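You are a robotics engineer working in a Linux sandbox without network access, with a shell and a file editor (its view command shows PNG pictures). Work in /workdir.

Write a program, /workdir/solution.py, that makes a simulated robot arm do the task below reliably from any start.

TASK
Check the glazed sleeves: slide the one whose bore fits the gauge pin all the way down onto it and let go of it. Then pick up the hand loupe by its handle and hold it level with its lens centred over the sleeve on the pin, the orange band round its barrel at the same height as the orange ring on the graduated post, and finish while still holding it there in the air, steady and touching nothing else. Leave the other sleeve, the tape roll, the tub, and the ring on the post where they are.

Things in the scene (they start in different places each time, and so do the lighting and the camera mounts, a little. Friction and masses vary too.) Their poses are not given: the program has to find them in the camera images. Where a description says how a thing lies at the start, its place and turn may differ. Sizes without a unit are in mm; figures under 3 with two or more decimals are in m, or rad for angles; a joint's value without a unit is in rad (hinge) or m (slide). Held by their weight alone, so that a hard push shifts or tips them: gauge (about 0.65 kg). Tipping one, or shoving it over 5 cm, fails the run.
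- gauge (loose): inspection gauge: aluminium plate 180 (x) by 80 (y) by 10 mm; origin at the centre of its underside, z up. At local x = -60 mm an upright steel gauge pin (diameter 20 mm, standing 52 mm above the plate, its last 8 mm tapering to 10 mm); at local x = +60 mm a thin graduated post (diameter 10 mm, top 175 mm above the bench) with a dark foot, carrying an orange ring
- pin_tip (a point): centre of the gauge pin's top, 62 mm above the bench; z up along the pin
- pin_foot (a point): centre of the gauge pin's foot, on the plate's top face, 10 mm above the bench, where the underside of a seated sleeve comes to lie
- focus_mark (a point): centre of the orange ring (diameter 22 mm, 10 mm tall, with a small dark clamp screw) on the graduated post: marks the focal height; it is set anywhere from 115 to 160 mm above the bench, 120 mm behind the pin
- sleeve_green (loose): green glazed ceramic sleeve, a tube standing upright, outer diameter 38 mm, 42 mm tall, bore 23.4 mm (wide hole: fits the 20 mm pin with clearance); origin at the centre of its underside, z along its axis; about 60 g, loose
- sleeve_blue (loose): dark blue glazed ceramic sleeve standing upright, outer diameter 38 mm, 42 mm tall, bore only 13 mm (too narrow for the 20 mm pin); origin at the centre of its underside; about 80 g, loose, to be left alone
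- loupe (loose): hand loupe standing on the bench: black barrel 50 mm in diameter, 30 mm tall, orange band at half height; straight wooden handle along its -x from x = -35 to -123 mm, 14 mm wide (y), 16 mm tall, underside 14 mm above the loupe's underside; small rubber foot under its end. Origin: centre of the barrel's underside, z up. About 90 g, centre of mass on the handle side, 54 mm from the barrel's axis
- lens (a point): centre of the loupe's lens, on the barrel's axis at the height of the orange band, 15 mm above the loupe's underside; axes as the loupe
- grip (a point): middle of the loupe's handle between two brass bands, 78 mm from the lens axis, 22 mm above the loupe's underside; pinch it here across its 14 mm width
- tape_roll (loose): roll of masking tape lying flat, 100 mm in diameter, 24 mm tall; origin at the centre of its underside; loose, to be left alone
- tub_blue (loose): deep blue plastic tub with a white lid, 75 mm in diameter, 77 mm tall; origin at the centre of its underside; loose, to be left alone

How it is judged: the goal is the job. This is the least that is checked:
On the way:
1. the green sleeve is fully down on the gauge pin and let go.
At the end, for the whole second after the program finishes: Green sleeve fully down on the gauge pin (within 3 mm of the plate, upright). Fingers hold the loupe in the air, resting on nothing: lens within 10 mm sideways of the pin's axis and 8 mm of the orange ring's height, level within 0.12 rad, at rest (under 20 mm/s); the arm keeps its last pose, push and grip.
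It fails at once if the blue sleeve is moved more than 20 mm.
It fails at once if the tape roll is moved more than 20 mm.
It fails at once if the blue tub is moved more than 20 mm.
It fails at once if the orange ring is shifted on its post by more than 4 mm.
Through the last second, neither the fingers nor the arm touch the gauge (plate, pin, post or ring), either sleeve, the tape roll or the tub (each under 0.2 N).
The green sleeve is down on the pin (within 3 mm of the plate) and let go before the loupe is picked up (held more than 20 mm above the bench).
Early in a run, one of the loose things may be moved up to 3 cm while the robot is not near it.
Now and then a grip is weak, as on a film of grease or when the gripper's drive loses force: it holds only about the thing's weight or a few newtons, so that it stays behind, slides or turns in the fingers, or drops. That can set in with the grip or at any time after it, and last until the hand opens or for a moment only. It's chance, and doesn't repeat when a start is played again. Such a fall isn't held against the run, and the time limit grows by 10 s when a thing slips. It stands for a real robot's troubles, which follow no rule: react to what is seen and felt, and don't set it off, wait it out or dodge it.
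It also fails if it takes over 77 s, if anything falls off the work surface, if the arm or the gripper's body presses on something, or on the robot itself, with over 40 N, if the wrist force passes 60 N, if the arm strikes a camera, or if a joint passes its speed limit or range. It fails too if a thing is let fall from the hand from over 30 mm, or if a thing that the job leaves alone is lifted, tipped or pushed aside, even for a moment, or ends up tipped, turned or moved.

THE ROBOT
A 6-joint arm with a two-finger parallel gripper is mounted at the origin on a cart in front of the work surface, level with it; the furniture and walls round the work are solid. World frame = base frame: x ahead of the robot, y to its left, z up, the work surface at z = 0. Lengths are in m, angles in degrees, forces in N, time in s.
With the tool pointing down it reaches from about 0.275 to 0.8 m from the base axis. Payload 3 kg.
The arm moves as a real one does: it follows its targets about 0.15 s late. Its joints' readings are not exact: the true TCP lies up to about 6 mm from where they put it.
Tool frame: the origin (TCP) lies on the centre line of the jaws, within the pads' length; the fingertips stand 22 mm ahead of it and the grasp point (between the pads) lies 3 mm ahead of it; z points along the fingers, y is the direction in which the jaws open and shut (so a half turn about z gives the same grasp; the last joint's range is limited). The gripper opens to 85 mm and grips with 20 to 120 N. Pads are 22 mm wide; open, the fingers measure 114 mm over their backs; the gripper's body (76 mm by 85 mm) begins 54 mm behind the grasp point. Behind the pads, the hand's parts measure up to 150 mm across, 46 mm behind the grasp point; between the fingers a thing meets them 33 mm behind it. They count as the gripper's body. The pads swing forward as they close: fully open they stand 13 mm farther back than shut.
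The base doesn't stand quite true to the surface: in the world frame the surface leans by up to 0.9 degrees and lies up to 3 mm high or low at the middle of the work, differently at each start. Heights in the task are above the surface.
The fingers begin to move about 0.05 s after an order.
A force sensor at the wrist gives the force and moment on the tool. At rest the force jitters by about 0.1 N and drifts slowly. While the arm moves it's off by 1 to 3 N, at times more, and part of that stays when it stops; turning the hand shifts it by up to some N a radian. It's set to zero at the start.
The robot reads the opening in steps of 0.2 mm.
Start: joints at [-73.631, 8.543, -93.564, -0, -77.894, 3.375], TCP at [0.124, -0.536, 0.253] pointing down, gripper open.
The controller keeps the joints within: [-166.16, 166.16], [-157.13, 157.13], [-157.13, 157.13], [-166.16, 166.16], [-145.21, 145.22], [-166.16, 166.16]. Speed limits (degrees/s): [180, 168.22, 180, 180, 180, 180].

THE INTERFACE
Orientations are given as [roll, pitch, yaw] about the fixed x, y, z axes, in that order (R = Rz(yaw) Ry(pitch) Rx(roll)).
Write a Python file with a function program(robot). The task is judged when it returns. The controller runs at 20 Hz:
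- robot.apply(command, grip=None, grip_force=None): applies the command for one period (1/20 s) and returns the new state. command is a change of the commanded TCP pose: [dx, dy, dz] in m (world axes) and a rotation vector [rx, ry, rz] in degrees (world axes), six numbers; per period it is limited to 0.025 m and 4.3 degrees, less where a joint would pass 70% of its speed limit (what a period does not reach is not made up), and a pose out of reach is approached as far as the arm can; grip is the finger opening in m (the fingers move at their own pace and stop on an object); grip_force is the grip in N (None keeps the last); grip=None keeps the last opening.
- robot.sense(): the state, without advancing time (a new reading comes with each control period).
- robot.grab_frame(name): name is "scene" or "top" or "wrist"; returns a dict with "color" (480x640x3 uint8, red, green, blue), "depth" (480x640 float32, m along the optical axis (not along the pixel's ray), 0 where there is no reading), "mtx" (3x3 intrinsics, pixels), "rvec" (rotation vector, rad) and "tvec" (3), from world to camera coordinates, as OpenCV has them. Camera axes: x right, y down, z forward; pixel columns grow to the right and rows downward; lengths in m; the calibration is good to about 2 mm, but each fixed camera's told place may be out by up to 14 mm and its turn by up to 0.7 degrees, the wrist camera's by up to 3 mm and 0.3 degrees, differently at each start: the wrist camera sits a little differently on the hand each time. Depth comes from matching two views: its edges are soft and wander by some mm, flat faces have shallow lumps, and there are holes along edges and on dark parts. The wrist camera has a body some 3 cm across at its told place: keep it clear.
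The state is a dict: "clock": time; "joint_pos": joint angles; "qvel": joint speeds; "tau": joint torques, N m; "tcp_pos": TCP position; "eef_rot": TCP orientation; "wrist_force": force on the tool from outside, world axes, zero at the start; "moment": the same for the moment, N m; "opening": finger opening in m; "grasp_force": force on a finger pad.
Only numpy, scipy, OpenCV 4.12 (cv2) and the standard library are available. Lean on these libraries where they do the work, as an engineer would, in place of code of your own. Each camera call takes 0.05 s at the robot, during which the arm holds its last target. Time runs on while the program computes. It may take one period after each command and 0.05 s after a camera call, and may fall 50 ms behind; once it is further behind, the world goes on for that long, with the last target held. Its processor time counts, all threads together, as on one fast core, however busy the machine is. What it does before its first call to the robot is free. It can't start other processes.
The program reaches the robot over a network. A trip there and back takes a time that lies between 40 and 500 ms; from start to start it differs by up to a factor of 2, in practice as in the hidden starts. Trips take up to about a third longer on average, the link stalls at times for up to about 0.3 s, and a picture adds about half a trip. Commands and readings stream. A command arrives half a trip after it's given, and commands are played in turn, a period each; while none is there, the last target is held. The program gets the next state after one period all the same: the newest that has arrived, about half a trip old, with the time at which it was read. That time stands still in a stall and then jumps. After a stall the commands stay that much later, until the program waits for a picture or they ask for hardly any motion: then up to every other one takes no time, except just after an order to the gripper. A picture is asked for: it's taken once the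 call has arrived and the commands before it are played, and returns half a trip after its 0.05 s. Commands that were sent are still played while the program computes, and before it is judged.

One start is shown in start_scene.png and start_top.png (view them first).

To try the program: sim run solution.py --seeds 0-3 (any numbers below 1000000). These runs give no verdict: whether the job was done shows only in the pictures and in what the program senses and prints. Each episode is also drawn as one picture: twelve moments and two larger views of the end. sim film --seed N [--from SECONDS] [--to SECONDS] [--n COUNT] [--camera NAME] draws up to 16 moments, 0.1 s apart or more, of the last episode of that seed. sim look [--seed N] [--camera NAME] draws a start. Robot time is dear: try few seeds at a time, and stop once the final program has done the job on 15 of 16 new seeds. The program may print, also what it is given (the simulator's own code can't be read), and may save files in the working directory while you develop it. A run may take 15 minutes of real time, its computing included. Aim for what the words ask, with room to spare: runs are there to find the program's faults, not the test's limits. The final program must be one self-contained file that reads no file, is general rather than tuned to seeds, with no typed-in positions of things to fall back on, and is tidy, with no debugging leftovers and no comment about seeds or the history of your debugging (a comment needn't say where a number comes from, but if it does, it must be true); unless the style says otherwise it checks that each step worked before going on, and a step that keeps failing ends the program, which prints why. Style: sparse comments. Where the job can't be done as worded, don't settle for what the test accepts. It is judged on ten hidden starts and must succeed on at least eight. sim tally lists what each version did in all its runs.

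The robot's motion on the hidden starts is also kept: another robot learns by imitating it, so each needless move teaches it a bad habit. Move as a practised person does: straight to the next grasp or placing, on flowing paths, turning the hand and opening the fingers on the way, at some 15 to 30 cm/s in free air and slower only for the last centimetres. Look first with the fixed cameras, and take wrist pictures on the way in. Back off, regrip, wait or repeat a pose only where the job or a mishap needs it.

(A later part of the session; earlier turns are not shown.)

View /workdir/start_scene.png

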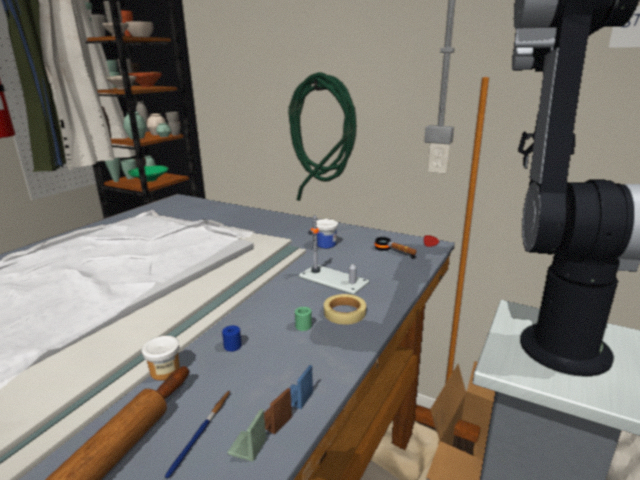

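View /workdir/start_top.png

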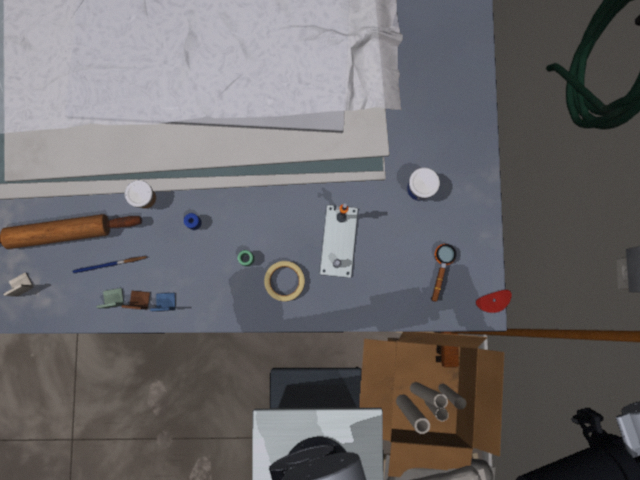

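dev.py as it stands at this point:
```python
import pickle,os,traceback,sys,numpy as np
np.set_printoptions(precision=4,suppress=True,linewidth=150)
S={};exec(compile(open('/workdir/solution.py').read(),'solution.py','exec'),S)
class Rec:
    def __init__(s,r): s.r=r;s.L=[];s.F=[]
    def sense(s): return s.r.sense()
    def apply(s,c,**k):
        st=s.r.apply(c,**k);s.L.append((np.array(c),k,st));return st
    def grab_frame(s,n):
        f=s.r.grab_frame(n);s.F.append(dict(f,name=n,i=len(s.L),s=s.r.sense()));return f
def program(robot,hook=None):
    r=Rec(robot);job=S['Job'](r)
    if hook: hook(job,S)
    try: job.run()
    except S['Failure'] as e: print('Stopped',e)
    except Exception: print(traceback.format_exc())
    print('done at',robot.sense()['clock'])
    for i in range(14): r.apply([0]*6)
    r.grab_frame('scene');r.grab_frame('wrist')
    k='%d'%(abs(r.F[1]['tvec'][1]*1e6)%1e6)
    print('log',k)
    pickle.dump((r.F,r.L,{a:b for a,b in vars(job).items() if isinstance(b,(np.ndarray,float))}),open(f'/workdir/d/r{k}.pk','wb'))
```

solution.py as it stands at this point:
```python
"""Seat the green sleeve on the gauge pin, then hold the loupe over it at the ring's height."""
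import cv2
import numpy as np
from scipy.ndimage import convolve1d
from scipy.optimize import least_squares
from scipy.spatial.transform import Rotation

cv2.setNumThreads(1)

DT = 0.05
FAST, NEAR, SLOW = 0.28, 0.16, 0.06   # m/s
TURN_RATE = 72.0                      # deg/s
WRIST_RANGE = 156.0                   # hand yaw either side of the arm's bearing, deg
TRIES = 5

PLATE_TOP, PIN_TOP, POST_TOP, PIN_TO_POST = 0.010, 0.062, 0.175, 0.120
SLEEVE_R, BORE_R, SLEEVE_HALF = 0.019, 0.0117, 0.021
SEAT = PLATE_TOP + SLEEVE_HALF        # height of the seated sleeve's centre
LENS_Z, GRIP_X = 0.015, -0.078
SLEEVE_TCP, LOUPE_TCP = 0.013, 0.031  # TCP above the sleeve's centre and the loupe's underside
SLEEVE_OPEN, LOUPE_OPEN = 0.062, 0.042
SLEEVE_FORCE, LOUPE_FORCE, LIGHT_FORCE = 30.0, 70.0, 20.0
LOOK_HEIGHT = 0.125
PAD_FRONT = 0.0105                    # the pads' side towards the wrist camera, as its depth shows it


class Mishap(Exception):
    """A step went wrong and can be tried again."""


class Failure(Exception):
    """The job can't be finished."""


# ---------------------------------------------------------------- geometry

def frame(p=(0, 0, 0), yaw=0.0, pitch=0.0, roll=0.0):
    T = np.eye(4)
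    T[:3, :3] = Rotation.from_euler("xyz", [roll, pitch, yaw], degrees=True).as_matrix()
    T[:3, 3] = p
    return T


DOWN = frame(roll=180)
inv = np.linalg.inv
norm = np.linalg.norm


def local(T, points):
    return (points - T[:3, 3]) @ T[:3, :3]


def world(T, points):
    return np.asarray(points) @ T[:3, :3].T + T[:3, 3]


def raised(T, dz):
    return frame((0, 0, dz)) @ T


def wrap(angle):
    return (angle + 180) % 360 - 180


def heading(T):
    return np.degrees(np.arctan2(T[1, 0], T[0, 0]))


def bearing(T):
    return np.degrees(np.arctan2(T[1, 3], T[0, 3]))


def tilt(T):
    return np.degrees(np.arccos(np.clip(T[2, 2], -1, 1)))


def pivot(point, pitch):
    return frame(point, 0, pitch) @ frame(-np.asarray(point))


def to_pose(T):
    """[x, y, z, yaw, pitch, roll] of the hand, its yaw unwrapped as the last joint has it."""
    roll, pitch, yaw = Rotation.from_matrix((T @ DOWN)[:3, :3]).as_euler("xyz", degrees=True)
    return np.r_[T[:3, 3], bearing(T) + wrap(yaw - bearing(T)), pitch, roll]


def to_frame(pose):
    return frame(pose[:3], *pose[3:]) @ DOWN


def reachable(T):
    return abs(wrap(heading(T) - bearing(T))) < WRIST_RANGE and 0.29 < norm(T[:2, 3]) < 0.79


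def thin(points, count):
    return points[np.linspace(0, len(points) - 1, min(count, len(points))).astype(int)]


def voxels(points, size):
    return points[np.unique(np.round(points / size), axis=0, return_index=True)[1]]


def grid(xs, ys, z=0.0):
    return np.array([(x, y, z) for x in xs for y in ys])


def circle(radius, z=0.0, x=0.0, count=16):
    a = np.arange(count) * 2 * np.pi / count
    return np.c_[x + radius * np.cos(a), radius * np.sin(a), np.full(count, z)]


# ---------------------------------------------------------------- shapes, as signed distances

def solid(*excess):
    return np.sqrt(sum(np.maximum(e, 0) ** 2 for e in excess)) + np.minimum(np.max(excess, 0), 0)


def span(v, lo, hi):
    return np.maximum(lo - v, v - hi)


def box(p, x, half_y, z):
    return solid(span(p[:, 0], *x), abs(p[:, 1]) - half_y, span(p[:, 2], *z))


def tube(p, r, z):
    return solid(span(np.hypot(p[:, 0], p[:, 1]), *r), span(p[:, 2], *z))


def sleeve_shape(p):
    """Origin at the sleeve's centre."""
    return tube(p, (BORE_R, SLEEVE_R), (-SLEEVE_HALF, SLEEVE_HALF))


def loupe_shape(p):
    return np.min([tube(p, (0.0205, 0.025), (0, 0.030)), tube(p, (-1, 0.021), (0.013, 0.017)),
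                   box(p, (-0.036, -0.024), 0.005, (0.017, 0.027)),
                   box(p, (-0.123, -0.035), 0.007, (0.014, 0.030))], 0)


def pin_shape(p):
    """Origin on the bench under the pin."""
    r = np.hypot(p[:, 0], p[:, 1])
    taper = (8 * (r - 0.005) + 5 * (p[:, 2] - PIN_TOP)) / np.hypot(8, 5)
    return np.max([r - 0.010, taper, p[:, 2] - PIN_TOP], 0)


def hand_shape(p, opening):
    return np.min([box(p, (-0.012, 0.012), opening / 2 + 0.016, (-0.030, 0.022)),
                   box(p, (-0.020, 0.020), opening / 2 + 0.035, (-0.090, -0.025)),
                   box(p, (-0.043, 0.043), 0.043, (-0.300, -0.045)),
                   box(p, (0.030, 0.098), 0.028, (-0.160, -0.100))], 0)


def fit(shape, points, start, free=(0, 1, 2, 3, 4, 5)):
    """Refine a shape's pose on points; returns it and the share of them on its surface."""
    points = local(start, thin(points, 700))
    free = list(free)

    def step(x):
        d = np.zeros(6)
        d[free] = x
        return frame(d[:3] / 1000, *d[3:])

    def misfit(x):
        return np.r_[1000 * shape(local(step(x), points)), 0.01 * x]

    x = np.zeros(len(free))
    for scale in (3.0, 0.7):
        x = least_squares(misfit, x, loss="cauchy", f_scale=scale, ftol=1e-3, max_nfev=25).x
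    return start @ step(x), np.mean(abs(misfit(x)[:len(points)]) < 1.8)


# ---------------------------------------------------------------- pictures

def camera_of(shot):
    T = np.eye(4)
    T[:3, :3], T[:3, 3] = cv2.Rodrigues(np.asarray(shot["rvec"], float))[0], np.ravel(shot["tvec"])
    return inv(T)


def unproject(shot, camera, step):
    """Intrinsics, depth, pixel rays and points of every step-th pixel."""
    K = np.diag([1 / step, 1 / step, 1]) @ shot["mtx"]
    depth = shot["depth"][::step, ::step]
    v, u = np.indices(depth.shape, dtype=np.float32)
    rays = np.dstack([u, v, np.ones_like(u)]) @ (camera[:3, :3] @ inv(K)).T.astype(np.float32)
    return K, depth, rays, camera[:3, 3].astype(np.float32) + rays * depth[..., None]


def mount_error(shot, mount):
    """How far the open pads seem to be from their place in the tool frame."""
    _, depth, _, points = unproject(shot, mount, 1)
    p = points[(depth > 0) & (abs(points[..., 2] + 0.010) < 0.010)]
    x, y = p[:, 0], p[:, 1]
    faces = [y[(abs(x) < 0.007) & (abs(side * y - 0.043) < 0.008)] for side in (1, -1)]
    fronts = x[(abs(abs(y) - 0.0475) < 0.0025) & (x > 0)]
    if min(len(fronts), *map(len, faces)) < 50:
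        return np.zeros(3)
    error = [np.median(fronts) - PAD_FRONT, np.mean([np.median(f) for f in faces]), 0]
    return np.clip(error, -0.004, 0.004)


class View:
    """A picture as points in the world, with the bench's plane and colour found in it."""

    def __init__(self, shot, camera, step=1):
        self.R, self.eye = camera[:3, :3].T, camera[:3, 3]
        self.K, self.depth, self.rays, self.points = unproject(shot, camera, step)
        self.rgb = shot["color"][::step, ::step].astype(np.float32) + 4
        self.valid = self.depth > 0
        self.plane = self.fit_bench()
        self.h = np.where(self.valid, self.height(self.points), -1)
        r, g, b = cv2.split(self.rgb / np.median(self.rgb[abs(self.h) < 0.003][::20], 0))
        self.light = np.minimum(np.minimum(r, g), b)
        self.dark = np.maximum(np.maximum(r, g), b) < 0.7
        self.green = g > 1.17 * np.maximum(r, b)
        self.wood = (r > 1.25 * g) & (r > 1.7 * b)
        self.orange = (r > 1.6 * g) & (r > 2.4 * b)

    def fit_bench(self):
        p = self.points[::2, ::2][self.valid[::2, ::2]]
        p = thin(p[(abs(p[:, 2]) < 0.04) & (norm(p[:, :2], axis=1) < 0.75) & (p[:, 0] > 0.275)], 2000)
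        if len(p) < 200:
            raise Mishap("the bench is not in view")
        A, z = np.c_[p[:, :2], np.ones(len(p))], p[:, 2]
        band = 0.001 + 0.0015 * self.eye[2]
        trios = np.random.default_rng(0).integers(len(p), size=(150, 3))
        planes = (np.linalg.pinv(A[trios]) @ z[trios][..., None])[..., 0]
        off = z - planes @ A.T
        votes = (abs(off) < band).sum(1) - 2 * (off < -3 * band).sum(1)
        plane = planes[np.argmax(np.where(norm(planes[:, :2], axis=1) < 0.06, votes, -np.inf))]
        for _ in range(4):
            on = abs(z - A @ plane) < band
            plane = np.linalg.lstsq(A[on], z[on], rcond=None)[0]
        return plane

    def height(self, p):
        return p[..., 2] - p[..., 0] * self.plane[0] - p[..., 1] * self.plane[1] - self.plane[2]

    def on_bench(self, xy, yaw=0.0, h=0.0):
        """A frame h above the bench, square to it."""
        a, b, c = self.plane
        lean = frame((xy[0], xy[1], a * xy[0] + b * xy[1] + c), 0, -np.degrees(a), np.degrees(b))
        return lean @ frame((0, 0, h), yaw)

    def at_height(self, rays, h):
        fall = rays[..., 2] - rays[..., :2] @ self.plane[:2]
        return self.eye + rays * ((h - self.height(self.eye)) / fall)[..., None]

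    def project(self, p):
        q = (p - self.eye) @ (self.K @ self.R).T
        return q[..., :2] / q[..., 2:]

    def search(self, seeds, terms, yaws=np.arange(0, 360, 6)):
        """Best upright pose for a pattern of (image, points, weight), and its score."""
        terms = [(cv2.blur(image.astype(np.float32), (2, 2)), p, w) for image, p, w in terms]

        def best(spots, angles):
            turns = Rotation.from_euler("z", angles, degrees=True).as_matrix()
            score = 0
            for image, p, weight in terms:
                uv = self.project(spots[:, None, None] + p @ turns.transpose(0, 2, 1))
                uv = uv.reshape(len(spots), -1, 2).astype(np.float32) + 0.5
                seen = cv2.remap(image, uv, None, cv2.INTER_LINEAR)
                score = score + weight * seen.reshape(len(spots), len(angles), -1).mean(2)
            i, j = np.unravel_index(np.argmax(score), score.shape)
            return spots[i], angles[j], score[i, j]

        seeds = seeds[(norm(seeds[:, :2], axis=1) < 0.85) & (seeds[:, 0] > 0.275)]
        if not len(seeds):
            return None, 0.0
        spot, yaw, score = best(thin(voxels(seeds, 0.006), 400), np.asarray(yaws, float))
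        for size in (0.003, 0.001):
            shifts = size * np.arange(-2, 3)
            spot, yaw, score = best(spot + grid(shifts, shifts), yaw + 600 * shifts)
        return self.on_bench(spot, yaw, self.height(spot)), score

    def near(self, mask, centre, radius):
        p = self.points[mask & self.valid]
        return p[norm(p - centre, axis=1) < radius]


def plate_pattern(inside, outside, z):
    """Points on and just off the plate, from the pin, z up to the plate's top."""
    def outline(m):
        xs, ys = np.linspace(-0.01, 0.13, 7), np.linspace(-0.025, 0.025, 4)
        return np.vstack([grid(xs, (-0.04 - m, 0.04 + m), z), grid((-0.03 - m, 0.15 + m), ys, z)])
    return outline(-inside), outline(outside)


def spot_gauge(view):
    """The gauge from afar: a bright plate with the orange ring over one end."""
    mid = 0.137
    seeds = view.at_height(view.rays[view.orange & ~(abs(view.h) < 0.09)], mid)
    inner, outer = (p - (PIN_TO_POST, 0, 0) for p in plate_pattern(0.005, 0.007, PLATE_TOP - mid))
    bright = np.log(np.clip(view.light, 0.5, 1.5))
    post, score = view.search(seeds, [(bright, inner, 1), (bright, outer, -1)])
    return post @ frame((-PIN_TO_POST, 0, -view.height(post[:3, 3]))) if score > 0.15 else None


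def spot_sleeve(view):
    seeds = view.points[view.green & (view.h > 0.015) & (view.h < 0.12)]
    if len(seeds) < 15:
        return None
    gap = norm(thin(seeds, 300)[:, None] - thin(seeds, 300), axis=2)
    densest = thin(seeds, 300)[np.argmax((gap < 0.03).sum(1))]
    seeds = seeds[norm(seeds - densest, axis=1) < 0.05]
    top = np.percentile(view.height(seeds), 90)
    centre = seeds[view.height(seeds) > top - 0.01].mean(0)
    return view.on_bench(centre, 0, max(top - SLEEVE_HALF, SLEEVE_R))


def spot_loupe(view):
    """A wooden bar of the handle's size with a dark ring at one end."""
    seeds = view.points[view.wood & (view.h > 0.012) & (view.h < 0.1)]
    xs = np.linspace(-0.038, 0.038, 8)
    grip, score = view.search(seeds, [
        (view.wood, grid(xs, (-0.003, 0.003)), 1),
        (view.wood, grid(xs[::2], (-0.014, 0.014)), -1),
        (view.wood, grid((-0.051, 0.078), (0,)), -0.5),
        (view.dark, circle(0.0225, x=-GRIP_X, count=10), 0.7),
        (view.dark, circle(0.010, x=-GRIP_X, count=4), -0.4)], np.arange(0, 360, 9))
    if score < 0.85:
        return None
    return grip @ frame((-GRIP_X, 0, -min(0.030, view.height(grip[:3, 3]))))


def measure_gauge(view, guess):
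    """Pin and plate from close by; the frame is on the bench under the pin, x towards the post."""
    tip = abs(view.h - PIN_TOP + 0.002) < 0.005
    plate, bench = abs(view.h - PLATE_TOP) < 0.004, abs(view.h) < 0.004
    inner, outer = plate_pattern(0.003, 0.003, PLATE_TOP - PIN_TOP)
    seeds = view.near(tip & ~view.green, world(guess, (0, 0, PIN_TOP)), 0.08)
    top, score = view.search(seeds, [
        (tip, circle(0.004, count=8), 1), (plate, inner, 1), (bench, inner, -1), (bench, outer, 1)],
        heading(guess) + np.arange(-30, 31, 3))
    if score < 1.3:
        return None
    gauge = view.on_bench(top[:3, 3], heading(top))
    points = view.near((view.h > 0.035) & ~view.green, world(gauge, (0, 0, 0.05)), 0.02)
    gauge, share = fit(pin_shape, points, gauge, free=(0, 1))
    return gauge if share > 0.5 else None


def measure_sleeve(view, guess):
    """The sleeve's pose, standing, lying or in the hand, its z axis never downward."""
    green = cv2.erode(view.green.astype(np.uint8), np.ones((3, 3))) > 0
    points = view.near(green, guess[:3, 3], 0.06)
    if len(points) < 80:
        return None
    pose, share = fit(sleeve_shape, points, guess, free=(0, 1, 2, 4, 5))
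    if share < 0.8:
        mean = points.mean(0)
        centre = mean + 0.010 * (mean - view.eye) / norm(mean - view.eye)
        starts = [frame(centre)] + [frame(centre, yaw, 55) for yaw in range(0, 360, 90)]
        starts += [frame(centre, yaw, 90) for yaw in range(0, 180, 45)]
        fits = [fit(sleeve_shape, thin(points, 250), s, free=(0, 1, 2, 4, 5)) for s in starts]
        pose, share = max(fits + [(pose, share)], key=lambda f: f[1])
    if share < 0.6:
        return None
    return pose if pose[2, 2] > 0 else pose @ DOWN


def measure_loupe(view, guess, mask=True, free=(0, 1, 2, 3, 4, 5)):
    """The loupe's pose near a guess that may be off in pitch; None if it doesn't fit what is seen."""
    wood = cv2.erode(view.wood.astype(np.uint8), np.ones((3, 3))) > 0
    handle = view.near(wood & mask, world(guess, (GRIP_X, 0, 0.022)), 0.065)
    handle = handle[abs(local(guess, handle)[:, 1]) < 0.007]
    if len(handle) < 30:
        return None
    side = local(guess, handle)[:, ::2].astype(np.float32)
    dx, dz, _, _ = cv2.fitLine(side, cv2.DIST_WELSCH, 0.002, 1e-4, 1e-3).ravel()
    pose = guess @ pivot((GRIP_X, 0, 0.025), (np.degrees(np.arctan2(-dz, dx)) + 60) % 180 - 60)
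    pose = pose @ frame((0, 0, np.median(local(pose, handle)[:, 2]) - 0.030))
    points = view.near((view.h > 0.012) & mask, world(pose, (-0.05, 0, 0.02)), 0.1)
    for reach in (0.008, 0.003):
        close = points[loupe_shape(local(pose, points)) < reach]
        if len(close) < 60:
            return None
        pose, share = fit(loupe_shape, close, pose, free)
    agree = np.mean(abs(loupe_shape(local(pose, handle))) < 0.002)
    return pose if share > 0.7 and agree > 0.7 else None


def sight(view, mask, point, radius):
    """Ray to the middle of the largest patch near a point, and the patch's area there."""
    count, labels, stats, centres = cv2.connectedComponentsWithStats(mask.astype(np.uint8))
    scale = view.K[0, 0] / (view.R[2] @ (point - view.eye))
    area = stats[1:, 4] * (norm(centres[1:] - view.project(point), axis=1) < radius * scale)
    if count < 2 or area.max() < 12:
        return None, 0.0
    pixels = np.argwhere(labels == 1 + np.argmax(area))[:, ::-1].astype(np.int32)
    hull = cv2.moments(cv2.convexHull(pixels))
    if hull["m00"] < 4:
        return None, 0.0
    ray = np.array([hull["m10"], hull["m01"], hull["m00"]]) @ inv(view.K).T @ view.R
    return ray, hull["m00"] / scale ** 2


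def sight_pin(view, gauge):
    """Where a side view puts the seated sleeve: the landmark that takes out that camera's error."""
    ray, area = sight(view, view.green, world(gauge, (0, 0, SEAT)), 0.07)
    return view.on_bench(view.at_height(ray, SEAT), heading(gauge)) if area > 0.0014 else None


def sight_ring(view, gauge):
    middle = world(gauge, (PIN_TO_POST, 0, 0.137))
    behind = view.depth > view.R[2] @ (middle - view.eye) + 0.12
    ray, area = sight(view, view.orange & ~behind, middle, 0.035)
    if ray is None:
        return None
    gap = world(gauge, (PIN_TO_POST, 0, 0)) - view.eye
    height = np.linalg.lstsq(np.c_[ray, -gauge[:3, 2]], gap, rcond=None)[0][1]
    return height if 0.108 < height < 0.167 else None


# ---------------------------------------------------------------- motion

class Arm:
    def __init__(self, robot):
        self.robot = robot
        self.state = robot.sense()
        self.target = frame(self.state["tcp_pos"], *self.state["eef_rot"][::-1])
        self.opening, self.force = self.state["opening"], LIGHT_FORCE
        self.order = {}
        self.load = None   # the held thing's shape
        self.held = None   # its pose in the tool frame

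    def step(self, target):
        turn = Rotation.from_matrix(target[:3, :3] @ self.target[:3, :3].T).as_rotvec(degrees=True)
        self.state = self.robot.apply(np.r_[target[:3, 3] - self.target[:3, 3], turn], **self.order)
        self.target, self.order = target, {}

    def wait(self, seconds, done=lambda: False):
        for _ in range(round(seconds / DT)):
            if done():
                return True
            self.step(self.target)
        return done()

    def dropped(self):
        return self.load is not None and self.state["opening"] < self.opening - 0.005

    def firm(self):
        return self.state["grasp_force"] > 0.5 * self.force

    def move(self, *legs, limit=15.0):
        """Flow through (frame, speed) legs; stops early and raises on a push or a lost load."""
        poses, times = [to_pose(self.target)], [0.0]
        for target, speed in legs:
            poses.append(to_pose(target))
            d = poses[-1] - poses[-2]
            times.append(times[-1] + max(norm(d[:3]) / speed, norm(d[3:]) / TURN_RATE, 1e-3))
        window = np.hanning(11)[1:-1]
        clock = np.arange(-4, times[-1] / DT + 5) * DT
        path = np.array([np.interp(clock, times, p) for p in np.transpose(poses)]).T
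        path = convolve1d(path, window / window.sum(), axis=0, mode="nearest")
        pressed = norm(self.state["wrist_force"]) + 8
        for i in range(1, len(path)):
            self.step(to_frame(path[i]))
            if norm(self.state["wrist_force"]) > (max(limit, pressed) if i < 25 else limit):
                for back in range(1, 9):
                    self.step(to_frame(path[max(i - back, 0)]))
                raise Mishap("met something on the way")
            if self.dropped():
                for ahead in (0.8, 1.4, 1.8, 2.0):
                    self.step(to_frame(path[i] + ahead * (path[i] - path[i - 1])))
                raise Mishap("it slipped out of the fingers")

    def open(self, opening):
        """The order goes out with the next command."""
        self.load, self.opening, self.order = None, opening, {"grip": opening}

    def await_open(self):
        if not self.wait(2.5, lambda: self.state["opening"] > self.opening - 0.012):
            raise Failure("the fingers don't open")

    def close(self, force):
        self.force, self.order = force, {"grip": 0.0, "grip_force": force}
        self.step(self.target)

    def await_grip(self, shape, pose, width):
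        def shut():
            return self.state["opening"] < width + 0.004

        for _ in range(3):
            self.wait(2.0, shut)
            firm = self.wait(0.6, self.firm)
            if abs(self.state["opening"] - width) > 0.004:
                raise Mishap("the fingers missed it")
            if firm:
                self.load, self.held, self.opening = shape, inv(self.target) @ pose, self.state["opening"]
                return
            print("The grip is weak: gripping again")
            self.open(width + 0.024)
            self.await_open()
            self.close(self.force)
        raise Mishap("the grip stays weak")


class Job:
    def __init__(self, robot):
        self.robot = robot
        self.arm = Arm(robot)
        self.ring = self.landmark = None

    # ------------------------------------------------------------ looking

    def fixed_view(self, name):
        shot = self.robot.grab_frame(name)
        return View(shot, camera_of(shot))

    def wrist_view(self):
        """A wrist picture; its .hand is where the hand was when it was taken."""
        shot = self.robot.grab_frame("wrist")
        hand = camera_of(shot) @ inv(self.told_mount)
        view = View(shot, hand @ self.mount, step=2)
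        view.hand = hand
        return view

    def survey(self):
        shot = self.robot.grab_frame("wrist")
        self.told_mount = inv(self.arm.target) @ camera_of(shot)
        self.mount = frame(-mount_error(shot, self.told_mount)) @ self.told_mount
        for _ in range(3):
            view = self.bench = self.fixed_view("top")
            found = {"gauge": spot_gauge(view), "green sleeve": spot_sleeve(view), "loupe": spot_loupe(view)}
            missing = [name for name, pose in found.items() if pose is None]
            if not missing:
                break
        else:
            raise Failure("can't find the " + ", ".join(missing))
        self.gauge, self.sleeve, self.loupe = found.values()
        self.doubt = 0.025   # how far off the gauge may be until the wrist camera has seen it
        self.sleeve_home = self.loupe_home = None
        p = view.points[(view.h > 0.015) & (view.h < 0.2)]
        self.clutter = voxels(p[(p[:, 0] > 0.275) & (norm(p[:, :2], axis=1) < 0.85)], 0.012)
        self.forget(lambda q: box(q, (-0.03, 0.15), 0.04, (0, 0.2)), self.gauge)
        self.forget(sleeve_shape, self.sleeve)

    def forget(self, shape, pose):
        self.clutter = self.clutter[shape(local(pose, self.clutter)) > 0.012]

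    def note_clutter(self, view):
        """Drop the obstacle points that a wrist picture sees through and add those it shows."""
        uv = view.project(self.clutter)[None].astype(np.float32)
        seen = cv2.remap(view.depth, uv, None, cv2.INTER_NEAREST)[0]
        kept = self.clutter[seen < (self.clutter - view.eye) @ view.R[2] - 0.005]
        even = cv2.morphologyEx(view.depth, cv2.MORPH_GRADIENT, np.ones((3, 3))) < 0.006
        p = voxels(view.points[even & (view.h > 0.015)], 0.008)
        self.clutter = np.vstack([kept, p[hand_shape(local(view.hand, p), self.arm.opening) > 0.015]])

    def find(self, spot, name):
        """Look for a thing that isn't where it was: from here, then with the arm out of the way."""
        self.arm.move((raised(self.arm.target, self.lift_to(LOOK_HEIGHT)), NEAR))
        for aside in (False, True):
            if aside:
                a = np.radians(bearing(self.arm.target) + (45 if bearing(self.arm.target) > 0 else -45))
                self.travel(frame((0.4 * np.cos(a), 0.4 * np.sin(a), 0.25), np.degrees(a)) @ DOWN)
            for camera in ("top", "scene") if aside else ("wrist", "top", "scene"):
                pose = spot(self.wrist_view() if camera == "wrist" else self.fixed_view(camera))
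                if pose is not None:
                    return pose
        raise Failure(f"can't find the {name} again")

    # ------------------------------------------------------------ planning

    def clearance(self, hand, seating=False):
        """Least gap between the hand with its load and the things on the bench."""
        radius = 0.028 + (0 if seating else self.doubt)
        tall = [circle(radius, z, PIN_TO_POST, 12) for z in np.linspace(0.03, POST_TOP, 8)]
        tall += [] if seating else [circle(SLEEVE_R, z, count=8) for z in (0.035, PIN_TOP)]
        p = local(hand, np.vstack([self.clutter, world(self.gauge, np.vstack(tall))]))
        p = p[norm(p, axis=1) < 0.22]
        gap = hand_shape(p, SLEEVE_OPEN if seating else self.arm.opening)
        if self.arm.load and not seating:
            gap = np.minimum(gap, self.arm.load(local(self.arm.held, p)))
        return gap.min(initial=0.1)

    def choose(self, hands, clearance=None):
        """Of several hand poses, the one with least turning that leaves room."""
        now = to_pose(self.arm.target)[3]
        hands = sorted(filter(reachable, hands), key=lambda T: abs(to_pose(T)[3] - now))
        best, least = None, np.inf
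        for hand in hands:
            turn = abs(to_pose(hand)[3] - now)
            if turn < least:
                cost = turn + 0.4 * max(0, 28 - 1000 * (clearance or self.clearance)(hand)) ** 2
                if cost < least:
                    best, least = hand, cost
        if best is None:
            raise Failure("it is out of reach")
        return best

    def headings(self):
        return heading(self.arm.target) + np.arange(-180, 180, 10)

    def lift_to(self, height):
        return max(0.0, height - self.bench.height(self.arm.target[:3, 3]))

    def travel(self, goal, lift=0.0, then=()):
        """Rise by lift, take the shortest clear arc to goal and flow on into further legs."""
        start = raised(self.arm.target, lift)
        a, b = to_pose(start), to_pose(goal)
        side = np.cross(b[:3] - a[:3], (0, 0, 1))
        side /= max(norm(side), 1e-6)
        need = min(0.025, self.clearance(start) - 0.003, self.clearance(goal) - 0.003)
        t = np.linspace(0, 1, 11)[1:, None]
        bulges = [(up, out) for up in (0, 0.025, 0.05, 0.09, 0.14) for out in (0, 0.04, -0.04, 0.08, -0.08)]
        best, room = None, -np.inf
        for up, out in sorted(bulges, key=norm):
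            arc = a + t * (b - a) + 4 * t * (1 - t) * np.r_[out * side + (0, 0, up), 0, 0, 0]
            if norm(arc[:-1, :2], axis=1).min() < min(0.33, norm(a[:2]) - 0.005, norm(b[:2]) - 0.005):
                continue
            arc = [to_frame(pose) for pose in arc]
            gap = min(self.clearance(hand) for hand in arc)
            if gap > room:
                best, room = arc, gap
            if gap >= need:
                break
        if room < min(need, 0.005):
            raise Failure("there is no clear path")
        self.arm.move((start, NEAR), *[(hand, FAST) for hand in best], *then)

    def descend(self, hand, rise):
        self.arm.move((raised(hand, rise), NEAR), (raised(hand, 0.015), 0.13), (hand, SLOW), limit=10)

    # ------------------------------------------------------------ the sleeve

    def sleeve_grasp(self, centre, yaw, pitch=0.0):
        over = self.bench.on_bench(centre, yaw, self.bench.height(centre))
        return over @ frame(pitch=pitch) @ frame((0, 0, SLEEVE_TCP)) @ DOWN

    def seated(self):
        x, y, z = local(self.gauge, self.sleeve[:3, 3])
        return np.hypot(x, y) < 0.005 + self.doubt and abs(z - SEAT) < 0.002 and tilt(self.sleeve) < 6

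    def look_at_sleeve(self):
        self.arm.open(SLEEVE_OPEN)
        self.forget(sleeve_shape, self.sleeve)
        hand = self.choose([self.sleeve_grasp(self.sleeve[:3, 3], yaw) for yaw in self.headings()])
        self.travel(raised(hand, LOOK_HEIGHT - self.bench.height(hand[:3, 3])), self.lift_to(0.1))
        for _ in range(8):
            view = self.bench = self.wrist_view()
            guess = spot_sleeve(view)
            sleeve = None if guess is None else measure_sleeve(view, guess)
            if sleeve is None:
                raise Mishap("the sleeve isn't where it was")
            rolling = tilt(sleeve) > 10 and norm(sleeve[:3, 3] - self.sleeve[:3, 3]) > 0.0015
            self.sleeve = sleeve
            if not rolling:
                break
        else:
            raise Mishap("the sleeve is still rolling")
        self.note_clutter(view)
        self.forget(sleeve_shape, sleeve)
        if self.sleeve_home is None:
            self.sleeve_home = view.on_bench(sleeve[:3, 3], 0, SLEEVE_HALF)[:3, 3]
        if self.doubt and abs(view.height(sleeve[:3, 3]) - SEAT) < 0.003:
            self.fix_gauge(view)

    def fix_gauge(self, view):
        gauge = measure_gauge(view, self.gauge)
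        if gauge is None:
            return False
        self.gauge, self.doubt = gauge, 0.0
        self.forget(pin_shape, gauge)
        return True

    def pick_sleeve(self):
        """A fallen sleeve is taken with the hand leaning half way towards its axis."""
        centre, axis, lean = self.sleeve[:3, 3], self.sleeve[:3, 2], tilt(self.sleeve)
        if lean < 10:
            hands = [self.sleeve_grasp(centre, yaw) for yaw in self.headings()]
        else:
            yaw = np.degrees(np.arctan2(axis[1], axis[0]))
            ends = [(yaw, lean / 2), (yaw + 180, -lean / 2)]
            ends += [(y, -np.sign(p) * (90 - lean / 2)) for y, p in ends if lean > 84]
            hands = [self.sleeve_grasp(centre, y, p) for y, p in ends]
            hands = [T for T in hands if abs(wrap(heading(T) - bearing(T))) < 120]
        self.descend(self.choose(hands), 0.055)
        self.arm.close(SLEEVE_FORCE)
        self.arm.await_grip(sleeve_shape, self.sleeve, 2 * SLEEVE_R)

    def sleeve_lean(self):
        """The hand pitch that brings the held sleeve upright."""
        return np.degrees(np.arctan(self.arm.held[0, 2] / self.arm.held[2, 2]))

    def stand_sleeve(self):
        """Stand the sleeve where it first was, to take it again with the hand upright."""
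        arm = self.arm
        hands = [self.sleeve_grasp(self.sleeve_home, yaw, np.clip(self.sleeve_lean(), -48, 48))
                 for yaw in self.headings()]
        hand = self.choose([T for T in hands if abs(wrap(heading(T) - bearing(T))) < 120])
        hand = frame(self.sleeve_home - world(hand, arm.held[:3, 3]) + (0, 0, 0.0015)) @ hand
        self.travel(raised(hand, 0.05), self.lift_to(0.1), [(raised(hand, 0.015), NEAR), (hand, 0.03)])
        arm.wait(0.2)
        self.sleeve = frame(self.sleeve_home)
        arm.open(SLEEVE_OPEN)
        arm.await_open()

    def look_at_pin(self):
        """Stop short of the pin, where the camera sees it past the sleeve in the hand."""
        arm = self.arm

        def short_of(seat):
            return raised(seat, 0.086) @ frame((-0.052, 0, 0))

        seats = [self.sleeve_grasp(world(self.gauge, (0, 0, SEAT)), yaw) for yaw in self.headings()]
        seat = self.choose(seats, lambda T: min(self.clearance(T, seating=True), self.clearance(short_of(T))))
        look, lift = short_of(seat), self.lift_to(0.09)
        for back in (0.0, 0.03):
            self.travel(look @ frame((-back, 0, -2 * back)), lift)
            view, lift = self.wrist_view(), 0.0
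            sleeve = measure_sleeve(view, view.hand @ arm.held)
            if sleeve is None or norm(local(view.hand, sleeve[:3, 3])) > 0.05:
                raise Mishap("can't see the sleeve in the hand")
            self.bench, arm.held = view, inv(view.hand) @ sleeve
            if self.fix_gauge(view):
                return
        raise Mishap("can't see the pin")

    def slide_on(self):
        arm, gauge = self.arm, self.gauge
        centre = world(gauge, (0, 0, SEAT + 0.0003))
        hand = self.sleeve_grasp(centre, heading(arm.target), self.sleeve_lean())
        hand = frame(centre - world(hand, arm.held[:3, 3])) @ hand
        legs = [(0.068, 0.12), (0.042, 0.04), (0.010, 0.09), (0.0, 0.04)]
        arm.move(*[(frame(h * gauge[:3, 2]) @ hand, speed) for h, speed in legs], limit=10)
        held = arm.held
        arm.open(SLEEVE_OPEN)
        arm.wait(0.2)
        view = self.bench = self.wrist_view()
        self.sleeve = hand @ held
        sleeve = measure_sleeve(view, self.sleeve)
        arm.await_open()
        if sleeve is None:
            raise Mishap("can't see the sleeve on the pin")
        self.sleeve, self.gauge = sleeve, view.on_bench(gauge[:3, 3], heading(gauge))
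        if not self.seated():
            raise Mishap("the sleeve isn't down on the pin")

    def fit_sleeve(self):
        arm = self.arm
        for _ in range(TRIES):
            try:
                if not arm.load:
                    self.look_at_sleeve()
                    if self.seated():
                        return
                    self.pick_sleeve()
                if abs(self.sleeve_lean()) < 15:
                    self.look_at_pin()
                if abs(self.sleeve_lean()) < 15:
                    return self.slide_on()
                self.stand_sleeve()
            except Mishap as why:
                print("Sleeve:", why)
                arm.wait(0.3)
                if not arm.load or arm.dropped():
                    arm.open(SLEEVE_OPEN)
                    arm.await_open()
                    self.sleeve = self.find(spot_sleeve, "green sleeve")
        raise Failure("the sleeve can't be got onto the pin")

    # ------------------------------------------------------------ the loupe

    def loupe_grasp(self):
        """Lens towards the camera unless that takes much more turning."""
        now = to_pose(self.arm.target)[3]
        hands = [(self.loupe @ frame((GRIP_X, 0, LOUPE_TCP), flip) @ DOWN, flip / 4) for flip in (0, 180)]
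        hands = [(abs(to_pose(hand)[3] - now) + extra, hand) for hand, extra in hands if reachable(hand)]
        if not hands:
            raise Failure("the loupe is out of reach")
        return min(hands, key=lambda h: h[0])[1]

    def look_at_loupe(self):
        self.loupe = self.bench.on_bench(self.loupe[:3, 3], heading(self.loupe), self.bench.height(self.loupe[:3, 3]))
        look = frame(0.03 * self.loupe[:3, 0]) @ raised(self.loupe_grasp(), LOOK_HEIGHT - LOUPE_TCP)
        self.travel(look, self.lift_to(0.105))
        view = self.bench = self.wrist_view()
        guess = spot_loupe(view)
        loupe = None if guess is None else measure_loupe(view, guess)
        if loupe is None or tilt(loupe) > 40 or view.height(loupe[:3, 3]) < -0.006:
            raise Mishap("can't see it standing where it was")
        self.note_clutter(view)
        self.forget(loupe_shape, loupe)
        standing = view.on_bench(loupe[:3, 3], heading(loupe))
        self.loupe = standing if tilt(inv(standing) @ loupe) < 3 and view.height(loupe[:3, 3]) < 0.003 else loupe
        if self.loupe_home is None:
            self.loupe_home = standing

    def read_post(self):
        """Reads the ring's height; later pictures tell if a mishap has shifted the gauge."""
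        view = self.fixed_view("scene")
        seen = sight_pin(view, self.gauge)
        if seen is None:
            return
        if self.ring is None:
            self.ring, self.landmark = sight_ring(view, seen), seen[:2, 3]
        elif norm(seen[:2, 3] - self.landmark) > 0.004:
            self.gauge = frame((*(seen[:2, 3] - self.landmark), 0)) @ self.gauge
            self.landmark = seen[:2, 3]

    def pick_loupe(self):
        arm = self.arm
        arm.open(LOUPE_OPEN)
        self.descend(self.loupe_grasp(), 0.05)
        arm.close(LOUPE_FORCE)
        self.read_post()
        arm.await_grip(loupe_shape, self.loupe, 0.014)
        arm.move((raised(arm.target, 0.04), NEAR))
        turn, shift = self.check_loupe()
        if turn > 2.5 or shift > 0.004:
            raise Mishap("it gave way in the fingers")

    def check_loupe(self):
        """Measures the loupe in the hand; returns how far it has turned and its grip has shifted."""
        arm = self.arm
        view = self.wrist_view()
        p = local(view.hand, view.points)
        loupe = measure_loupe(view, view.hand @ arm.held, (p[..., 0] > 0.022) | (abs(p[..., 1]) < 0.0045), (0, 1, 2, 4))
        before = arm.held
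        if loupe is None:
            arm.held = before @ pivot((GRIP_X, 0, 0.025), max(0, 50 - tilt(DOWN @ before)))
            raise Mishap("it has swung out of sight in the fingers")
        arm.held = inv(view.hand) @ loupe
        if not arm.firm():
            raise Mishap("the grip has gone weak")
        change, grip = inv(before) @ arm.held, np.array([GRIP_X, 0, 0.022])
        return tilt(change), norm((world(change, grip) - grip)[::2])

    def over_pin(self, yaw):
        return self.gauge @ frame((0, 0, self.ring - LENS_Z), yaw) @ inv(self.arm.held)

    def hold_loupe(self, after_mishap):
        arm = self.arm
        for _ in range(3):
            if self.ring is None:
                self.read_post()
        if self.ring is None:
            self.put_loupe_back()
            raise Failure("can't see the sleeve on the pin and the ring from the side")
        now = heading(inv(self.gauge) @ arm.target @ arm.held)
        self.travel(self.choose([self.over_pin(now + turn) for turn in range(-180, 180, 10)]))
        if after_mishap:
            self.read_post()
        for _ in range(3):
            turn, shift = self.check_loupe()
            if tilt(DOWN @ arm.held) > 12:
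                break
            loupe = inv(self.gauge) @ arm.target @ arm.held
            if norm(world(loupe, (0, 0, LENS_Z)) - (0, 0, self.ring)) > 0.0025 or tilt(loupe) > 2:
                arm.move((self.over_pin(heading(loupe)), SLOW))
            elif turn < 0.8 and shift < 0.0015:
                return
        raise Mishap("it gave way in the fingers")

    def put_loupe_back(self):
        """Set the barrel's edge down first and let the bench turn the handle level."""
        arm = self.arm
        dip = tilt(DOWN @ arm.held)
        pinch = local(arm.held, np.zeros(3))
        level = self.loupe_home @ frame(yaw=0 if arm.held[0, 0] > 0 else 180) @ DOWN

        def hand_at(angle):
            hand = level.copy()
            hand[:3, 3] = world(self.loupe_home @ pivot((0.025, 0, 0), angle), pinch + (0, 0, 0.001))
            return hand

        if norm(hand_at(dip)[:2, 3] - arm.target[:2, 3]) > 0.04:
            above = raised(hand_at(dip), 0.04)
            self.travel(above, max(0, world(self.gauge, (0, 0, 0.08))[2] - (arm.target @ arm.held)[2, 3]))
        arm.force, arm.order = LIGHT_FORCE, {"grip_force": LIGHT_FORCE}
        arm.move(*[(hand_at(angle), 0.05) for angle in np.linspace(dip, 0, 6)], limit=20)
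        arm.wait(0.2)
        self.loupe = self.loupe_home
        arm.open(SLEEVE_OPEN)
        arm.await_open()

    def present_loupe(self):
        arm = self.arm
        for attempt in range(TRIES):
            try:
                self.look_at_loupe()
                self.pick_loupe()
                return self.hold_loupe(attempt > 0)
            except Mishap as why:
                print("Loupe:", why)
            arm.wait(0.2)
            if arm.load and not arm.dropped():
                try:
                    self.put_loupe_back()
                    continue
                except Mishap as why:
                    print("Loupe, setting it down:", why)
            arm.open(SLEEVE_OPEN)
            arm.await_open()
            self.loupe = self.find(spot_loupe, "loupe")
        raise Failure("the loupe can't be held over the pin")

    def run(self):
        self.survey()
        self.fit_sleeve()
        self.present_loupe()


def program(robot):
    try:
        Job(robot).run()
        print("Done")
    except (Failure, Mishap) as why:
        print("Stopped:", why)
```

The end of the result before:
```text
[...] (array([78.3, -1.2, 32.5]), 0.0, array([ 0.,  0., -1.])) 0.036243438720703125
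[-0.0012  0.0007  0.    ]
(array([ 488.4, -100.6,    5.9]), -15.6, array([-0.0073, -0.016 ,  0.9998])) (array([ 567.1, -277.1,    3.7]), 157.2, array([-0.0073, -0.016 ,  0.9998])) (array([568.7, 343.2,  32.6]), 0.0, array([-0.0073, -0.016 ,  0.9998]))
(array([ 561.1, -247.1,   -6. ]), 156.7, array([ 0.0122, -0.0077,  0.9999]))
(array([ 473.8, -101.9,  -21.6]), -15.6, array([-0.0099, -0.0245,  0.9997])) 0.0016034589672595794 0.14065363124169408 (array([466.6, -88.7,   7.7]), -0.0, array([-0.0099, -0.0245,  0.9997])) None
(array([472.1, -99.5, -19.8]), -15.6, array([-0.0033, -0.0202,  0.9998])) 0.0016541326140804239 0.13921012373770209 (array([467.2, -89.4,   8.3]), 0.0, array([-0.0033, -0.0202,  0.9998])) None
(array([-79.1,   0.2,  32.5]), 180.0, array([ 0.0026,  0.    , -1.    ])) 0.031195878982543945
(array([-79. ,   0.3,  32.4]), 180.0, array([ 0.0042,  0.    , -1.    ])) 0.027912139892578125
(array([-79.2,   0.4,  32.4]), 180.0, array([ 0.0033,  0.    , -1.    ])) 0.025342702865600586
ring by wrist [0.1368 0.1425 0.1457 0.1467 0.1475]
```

```bash
cd /workdir; python3 - <<'E'
s=open('solution.py').read()
def rep(a,b):
    global s
    assert s.count(a)==1,a
    s=s.replace(a,b)
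rep("def __init__(self, shot, camera, step=1):","def __init__(self, shot, camera, step=1, plane=None):")
rep("self.plane = self.fit_bench()","self.plane = self.fit_bench() if plane is None else plane")
rep("        return View(shot, camera_of(shot))\n","        view = View(shot, camera_of(shot), plane=self.planes.get(name))\n        self.planes[name] = view.plane\n        return view\n")
rep("        self.ring = self.landmark = None\n","        self.planes = {}   # the bench as each fixed camera has it\n        self.ring = self.landmark = None\n")
rep("area > 0.0014","area > 0.0012")
open('solution.py','w').write(s)
s=open('dev.py').read()
rep("k='%d'%(abs(r.F[1]['tvec'][1]*1e6)%1e6)","k='%d_%d'%(abs(r.F[1]['tvec'][1]*1e6)%1e4,len(r.L))")
rep("    pickle.dump(","    job.held=job.arm.held\n    try: exec(open('/workdir/ev.py').read(),dict(S,F=r.F,L=r.L,J=vars(job)))\n    except Exception as e: print('ev',repr(e))\n    pickle.dump(")
open('dev.py','w').write(s)
E
cat > ev.py <<'E'
# independent end check: band against sleeve and ring in the scene picture, sleeve through the lens
v=View(F[-2],camera_of(F[-2]));seen=sight_pin(v,J['gauge']);ring=sight_ring(v,seen)
c=world(seen,(0,0,ring));arc=world(seen,circle(.026,ring,count=200));d=(v.eye-c)[:2];d/=norm(d)
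sc=v.K[0,0]/(v.R[2]@(c-v.eye));u0=v.project(c)
vv,uu=np.indices(v.h.shape);m=v.orange&(abs(uu-u0[0])<.033*sc)&(vv>u0[1]-.008*sc)&(vv<u0[1]+.03*sc)&~(v.depth>v.R[2]@(c-v.eye)+.12)
mid=m&(abs(uu-u0[0])<.012*sc);front=v.project(c+np.r_[d*.025,0])
out='ring %.1f band du %.1f dv %.1f'%(J['ring']*1e3,((uu[m].min()+uu[m].max())/2-u0[0])/sc*1e3,-(vv[mid].mean()-front[1])/sc*1e3/.9)
hand=camera_of(F[-1])@inv(J['told_mount']);w=View(F[-1],hand@J['mount']);p=local(hand,w.points)
lp=measure_loupe(w,hand@J['held'],(p[...,0]>.022)|(abs(p[...,1])<.0045),(0,1,2,4))
out+=' tilt %.1f'%tilt(inv(w.on_bench(lp[:3,3]))@lp)
if J['held'][0,0]>0:
    q=local(lp,w.points);ins=(np.hypot(q[...,0],q[...,1])<.019)&(abs(q[...,2]-.017)<.003)
    r,g,b=cv2.split(cv2.GaussianBlur(w.rgb,(5,5),0));e=g/(r+b);t=np.percentile(e[ins],[10,90]).mean();gm=ins&(e>t)
    n,lab,st,_=cv2.connectedComponentsWithStats(gm.astype(np.uint8));gm=lab==1+np.argmax(st[1:,4])
    P=w.at_height(w.rays[gm],.052);(x,y),rad=cv2.minEnclosingCircle((P[:,:2]*1e3).astype(np.float32))
    cc=local(w.on_bench((x/1e3,y/1e3),0,.052),world(lp,(0,0,.015)))
    out+=' | through lens dx %.1f dy %.1f (r %.1f) h %.1f'%(cc[0]*1e3,cc[1]*1e3,rad,cc[2]*1e3+52)
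else: out+=' | flipped'
o=w.points[w.orange&(w.h>.1)&(norm(w.points[...,:2]-world(J['gauge'],(.12,0,0))[:2],axis=-1)<.014)]
if len(o)>200: out+=' ring by wrist %.1f'%(np.percentile(w.height(o),80)*1e3-5)
print(out,'mount',(J['mount']-J['told_mount'])[:2,3]*1e3,'turned %.0f path %.2f'%(sum(abs(c[5]) for c,_,_ in L),sum(norm(c[:3]) for c,_,_ in L)))
E
sim run dev.py --seeds 3-6
```

```text
seed 3: ran (34.96 s, 0.32 s of it while the program computed)
  peaks (forces smoothed over 0.04 s; joint_speed as a share of its limit): {'wrist_N': 16.07, 'joint_speed': 0.32}
  printed:
    Loupe: it gave way in the fingers
    Loupe: the grip has gone weak
    done at 31.8833
    log 2574_505
    ring 119.8 band du -0.7 dv -1.4 tilt 0.2 | flipped mount [-1.2705 -0.5547] turned 73 path 2.43
seed 4: ran (20.88 s, 0.27 s of it while the program computed)
  peaks (forces smoothed over 0.04 s; joint_speed as a share of its limit): {'wrist_N': 11.87, 'joint_speed': 0.55}
  printed:
    done at 17.9417
    log 2290_302
    ring 140.1 band du -3.0 dv 1.8 tilt 0.2 | through lens dx 0.4 dy 0.8 (r 18.5) h 141.2 mount [-1.6479 -0.6635] turned 101 path 2.07
seed 5: ran (3.92 s, 0.11 s of it while the program computed)
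  peaks (forces smoothed over 0.04 s; joint_speed as a share of its limit): {'wrist_N': 0.02, 'joint_speed': 0.0}
  printed:
    Stopped it is out of reach
    done at 0.8667
    log 2610_14
    ev TypeError("'NoneType' object is not subscriptable")
seed 6: ran (20.65 s, 0.22 s of it while the program computed)
  peaks (forces smoothed over 0.04 s; joint_speed as a share of its limit): {'wrist_N': 15.89, 'joint_speed': 0.35}
  printed:
    done at 17.825
    log 431_302
    ring 157.4 band du -1.3 dv 3.9 tilt 0.1 | through lens dx -0.8 dy 0.9 (r 18.7) h 158.9 mount [-0.549  -1.3491] turned 46 path 2.04
seed 3 drawn, picture: /workdir/pics/film_12_3.png
seed 4 drawn, picture: /workdir/pics/film_12_4.png
seed 5 drawn, picture: /workdir/pics/film_12_5.png
seed 6 drawn, picture: /workdir/pics/film_12_6.png
4 run
```

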